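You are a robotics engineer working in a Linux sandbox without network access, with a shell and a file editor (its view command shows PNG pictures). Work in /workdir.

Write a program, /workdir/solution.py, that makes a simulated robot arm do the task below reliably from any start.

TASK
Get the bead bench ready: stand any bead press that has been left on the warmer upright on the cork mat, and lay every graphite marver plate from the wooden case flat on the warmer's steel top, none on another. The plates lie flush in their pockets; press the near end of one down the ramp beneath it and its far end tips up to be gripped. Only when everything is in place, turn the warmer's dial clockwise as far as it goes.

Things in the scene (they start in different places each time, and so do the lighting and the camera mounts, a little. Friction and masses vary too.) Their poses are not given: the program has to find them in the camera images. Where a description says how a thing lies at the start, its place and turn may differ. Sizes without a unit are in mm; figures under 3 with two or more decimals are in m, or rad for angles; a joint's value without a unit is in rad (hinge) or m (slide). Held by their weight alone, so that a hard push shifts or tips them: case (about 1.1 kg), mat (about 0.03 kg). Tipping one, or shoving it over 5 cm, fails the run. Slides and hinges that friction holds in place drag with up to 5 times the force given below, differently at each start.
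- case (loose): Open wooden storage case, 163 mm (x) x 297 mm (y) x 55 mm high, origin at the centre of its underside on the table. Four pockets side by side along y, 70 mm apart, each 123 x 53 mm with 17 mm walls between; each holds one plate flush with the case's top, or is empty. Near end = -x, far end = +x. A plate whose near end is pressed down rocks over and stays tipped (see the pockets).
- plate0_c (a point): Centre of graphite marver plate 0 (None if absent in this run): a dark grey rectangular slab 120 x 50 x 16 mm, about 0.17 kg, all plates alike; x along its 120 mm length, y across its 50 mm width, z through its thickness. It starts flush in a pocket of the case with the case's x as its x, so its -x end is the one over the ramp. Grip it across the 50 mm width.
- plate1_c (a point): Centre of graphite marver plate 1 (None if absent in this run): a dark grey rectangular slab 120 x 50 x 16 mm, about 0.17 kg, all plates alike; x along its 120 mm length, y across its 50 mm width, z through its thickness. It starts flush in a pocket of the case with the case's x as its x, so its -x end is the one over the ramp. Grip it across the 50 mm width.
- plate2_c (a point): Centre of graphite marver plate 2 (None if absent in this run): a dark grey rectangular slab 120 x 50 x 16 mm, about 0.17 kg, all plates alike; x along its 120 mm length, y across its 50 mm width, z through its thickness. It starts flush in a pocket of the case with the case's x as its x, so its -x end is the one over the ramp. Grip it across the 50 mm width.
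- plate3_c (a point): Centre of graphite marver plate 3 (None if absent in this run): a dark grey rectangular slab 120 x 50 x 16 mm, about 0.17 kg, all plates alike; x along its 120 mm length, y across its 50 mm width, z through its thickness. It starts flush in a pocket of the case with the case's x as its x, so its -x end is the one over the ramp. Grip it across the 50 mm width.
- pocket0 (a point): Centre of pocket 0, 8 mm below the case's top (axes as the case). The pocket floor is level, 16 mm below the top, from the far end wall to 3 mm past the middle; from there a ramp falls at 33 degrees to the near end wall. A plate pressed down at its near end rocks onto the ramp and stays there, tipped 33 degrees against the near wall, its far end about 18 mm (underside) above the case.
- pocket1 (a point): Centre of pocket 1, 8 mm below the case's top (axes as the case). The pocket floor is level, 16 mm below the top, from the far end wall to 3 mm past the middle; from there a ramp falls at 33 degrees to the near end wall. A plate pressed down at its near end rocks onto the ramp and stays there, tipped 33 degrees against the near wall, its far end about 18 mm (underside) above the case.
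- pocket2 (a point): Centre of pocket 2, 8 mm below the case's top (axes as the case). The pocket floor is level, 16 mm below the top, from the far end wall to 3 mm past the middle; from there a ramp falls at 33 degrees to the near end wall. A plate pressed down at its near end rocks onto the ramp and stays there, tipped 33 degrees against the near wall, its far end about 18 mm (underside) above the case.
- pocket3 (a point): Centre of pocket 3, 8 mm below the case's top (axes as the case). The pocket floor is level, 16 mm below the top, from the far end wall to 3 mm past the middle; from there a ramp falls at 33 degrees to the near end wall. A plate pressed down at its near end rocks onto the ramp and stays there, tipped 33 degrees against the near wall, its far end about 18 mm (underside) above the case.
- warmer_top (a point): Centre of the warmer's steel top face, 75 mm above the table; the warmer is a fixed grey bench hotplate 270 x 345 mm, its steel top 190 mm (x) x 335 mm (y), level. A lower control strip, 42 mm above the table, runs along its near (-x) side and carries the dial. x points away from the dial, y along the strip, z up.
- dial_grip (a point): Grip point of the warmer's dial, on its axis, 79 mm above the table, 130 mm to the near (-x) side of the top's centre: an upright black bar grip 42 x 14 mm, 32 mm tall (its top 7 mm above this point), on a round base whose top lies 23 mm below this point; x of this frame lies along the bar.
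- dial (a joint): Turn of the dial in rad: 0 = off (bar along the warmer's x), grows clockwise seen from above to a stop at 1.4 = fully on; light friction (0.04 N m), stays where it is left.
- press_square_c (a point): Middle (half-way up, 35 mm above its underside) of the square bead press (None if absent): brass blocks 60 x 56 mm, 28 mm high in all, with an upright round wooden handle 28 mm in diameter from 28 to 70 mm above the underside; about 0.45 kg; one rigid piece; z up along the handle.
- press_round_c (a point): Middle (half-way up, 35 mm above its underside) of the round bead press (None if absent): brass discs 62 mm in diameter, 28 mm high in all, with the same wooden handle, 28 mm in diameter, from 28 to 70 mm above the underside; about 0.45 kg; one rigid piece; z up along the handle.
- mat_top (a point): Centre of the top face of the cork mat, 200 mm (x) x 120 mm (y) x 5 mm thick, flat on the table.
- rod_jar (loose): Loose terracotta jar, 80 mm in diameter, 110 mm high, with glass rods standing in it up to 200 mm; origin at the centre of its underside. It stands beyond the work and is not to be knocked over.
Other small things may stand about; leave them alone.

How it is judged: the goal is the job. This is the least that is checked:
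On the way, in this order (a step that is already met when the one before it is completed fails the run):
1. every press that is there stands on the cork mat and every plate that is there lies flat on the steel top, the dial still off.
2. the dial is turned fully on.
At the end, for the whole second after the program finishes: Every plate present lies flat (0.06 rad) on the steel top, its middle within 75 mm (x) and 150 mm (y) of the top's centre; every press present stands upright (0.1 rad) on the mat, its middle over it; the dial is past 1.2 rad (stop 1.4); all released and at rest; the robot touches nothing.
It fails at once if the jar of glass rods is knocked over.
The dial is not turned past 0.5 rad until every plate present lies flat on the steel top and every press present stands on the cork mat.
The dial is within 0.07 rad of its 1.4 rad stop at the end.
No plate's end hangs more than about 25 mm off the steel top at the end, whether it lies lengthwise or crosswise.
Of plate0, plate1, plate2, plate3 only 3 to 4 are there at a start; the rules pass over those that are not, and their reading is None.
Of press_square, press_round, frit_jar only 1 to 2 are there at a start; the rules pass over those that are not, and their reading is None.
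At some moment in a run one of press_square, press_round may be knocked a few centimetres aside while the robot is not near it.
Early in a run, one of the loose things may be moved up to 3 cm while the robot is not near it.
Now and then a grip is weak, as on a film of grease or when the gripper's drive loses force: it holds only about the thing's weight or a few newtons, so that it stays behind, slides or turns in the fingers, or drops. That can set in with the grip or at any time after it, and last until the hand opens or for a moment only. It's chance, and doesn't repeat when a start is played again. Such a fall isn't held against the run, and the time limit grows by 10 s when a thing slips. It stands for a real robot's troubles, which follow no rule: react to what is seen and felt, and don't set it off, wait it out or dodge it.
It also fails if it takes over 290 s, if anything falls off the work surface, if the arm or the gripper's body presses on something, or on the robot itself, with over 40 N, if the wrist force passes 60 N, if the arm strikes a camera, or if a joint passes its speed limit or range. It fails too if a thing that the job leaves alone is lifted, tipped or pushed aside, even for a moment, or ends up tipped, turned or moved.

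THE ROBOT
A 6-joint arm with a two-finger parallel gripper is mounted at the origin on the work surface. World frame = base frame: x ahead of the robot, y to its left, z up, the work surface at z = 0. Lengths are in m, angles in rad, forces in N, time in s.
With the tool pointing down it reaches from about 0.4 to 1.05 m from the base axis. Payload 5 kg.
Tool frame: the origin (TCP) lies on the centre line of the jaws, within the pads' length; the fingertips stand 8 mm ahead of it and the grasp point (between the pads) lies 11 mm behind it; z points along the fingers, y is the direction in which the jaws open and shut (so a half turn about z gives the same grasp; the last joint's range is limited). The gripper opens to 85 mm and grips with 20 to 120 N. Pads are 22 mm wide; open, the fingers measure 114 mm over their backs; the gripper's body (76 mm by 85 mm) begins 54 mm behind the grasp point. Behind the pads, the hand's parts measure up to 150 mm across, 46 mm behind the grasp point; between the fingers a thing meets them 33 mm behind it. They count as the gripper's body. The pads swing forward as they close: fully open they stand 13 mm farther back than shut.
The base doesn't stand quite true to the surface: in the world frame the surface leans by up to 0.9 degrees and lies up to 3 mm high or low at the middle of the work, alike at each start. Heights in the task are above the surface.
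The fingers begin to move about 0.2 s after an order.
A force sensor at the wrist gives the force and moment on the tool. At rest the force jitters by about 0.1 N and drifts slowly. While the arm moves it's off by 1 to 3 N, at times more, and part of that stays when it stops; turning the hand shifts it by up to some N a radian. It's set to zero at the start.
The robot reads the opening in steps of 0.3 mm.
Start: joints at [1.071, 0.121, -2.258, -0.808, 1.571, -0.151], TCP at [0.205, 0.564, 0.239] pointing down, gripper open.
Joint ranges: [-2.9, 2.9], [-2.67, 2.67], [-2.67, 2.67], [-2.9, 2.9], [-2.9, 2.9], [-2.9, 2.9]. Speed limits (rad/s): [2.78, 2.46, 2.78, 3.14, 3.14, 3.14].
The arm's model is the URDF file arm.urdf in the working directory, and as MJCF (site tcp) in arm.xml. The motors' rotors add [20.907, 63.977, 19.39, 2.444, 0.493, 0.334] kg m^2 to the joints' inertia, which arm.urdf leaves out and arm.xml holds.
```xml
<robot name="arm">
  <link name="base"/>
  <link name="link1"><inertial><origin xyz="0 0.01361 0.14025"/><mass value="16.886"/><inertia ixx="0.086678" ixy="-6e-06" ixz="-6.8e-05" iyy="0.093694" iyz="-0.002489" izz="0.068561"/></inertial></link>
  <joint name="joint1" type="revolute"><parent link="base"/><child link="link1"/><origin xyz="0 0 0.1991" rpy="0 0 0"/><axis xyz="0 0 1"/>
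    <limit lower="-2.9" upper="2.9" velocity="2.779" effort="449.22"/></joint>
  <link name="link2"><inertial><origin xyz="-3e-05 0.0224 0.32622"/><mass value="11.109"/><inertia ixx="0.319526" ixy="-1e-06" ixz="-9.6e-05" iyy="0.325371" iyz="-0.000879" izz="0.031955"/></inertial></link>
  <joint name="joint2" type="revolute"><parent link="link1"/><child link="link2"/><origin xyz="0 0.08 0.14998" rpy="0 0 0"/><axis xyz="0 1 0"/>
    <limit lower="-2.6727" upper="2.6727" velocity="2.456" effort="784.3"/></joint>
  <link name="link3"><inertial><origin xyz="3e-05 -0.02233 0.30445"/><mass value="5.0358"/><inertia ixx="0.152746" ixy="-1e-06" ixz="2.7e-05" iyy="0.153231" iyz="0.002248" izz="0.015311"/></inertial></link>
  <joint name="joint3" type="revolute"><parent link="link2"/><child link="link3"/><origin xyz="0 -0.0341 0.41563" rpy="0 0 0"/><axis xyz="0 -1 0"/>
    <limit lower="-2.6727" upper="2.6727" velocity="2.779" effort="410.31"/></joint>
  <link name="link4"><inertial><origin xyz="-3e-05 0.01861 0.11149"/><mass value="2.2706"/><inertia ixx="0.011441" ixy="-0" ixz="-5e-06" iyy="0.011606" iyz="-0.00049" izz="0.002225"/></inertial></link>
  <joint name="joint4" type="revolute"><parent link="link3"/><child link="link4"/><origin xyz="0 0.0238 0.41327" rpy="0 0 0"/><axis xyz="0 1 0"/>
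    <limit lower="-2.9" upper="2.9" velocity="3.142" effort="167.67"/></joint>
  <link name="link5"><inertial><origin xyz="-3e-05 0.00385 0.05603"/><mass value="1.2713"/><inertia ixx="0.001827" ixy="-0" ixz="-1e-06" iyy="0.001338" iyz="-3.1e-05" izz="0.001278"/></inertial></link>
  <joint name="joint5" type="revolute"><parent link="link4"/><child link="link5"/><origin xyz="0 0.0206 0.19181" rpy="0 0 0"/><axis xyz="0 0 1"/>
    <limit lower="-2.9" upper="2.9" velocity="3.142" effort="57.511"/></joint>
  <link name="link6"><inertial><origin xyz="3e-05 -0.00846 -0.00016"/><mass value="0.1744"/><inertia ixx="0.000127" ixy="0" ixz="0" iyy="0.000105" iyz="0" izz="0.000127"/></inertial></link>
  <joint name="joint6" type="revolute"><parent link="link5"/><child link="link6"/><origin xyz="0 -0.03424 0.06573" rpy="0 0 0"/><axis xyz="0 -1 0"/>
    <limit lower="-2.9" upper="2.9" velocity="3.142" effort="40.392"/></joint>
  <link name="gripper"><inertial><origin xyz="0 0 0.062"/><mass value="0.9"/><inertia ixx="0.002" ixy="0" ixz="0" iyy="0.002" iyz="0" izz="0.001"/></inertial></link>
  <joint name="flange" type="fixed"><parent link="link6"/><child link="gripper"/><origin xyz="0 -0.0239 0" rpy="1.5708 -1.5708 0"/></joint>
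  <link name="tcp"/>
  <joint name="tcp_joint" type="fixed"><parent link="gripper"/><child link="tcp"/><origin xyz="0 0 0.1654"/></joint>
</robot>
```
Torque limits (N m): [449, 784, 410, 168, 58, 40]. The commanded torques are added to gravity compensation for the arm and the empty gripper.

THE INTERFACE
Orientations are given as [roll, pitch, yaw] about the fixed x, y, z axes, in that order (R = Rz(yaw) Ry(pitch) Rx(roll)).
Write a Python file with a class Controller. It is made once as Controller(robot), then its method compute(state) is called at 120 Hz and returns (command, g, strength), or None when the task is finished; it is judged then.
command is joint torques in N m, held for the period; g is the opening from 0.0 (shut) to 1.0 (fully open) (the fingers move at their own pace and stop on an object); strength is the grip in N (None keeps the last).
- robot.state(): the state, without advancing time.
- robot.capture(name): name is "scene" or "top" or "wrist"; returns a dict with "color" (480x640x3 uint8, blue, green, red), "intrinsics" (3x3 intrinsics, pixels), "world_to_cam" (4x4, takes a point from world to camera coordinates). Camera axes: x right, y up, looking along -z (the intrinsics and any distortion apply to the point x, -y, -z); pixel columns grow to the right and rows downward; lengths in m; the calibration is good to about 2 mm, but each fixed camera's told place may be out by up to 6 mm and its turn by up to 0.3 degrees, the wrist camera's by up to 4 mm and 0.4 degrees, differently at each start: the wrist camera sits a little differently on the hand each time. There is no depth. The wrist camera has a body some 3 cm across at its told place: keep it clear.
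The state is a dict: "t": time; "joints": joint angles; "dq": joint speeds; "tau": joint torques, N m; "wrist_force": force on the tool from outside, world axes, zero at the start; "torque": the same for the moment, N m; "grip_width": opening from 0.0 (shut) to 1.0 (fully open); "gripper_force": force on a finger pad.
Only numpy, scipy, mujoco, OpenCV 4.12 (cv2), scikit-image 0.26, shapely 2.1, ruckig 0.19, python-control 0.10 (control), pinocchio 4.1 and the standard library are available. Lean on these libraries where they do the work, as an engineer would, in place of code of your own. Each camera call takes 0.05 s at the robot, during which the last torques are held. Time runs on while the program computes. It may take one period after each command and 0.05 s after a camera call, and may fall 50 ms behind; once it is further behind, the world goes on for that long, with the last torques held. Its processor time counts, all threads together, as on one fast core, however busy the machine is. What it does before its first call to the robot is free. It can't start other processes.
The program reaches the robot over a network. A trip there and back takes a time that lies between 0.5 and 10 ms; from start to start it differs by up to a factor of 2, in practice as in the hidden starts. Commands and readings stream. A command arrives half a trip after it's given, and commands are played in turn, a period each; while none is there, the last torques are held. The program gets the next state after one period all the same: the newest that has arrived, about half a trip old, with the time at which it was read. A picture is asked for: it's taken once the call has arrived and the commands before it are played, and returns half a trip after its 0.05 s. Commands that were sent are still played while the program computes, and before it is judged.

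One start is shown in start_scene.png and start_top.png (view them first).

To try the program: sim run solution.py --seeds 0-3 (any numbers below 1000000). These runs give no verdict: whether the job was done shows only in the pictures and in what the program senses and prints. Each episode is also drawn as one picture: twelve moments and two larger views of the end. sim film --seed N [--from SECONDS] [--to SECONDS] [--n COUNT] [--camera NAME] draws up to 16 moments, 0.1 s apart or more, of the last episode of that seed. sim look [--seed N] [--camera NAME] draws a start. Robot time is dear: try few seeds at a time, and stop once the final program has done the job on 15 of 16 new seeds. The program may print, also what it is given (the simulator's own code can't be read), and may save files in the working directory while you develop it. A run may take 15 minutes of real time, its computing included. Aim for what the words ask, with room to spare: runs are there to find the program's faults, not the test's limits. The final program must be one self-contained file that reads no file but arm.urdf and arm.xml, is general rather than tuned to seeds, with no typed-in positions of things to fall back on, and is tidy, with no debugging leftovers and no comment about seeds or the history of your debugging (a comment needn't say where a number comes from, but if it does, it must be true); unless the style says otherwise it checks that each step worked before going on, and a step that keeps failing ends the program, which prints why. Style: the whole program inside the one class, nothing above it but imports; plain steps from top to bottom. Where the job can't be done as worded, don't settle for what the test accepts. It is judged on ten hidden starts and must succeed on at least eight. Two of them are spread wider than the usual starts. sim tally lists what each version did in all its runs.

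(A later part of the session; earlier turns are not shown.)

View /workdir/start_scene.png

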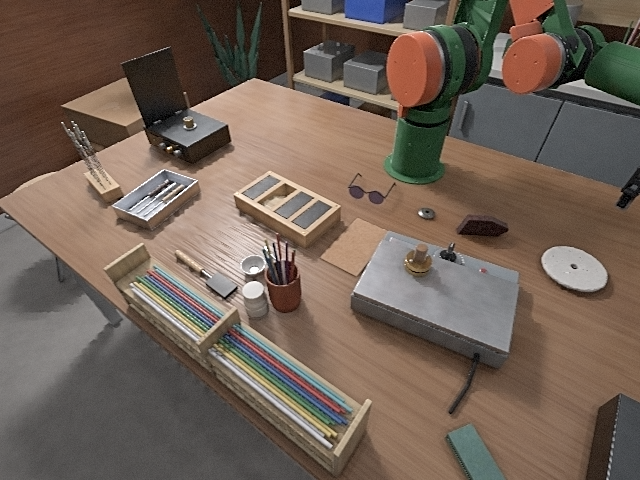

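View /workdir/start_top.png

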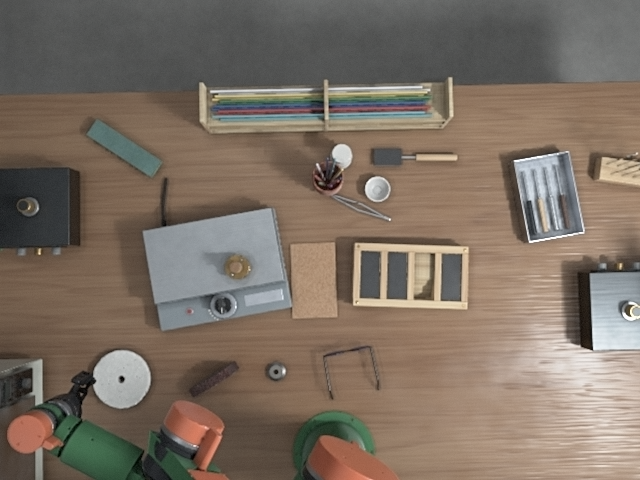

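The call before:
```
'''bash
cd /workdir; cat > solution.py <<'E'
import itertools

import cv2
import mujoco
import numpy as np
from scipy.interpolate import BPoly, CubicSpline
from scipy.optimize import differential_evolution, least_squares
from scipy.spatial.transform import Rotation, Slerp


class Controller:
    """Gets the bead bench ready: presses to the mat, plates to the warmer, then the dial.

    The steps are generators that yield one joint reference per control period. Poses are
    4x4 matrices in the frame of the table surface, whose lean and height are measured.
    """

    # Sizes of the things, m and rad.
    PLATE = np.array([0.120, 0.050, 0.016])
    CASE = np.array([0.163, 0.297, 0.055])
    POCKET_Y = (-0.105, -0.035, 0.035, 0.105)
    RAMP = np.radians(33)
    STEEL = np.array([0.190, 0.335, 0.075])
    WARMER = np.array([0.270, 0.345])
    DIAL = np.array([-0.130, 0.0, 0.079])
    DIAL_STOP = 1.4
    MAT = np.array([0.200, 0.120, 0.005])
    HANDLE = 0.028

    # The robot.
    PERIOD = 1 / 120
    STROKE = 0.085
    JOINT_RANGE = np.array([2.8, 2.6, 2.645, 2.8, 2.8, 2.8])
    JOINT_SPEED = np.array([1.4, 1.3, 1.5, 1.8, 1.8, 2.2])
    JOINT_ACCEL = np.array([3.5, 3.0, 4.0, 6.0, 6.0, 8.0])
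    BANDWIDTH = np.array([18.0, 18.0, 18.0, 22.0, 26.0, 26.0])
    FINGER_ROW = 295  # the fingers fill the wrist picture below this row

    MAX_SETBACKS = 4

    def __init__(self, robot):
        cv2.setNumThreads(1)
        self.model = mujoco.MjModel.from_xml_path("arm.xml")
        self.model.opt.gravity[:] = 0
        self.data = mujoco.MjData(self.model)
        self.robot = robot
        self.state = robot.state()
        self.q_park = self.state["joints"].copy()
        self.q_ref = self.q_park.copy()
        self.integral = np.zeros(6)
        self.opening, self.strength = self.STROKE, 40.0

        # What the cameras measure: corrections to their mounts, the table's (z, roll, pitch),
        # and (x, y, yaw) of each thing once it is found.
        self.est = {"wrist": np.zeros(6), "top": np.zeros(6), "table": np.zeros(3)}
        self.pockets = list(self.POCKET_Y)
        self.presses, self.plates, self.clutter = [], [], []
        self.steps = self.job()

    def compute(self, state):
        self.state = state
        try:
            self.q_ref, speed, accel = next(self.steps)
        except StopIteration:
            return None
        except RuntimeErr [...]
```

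View /workdir/m.png

```text
0 0.5 [ 0.518 -0.28   0.   ] [0.41  0.248 0.052] [ 0.478 -0.02   0.   ] 0.53 4 [0.83, 0.07] 1
1 0.5 [ 0.514  0.278 -0.052] [ 0.414 -0.296 -0.314] [0.478 0.    0.   ] 0.48 3 [0.73, 0.1] 1
2 0.51 [ 0.522 -0.266  0.157] [ 0.466  0.292 -0.105] [ 0.494 -0.016  0.   ] 0.33 3 [0.67, 0.51] 1
3 0.52 [ 0.51   0.266 -0.157] [ 0.462 -0.264  0.052] [0.578 0.032 0.   ] 0.29 4 [0.69, 0.55] 1
4 0.48 [ 0.526  0.272 -0.105] [ 0.534 -0.308 -0.209] [ 0.522 -0.032  0.   ] 0.55 4 [0.76, 0.04] 1
5 0.5 [0.522 0.288 0.   ] [ 0.418 -0.396 -0.157] [ 0.462 -0.092  0.   ] 0.44 3 [0.72, 0.07] 1
6 0.51 [ 0.542  0.278 -0.052] [ 0.586 -0.24   0.262] [ 0.434  0.024 -0.052] 0.47 4 [0.48, 0.29] 1
7 0.48 [ 0.518  0.264 -0.105] [ 0.414 -0.392 -0.209] [ 0.526 -0.096  0.   ] 0.43 4 [0.94, 0.13] 1
8 0.48 [0.522 0.276 0.   ] [ 0.458 -0.268  0.209] [0.534 0.008 0.105] 0.34 3 [0.83, 0.04] 1
9 0.49 [ 0.534 -0.274  0.052] [0.534 0.3   0.367] [ 0.578 -0.024 -0.052] 0.52 4 [0.71, 0.03] 1
10 0.52 [ 0.53  -0.276  0.   ] [0.39  0.256 0.367] [0.51  0.004 0.   ] 0.46 3 [0.87, 0.08] 1
11 0.52 [ 0.514 -0.278  0.157] [0.41  0.256 0.   ] [0.418 0.004 0.   ] 0.43 4 [0.61, 0.02] 1
12 0.51 [0.534 0.292 0.   ] [ 0.418 -0.34  -0.314] [ 0.486 -0.008 -0.052] 0.27 3 [0.01, 0.01] 1
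13 0.51 [0.534 0.282 0.052] [ 0.526 -0.272  0.367] [0.45 0.   0.  ] 0.43 3 [0.69, 0.06] 1
14 0.52 [0.514 0.276 0.   ] [ 0.518 -0.316  0.105] [ 0.554 -0.008  0.   ] 0.38 3 [0.77, 0.05] 1
15 0.51 [ 0.51   0.268 -0.105] [ 0.426 -0.276 -0.262] [ 0.546 -0.02   0.   ] 0.48 3 [0.55, 0.05] 1
16 0.49 [ 0.514 -0.292  0.   ] [ 0.414  0.384 -0.157] [0.506 0.1   0.   ] 0.45 4 [0.94, 0.07] 1
17 0.49 [ 0.53   0.278 -0.052] [ 0.462 -0.296  0.157] [0.422 0.004 0.   ] 0.43 4 [0.53, 0.02] 1
18 0.48 [ 0.533 -0.272 -0.209] [ 0.558  0.316 -0.157] [ 0.47   0.068 -0.052] 0.25 4 [0.02, 0.02] 1
19 0.49 [0.525 0.292 0.209] [ 0.406 -0.316 -0.314] [ 0.474 -0.056  0.   ] 0.43 4 [0.68, 0.05] 1
20 0.49 [ 0.518 -0.296  0.105] [ 0.494  0.308 -0.052] [0.466 0.    0.052] 0.46 3 [0.35, 0.35] 1
21 0.49 [ 0.546 -0.276 -0.105] [0.518 0.388 0.524] [0.438 0.104 0.   ] 0.44 3 [0.73, 0.05] 1
22 0.48 [ 0.514 -0.284  0.105] [0.434 0.248 0.262] [ 0.514 -0.012  0.052] 0.39 4 [0.94, 0.06] 1
23 0.49 [ 0.51  -0.288  0.105] [0.394 0.276 0.105] [0.446 0.012 0.   ] 0.41 3 [0.78, 0.66] 1
```

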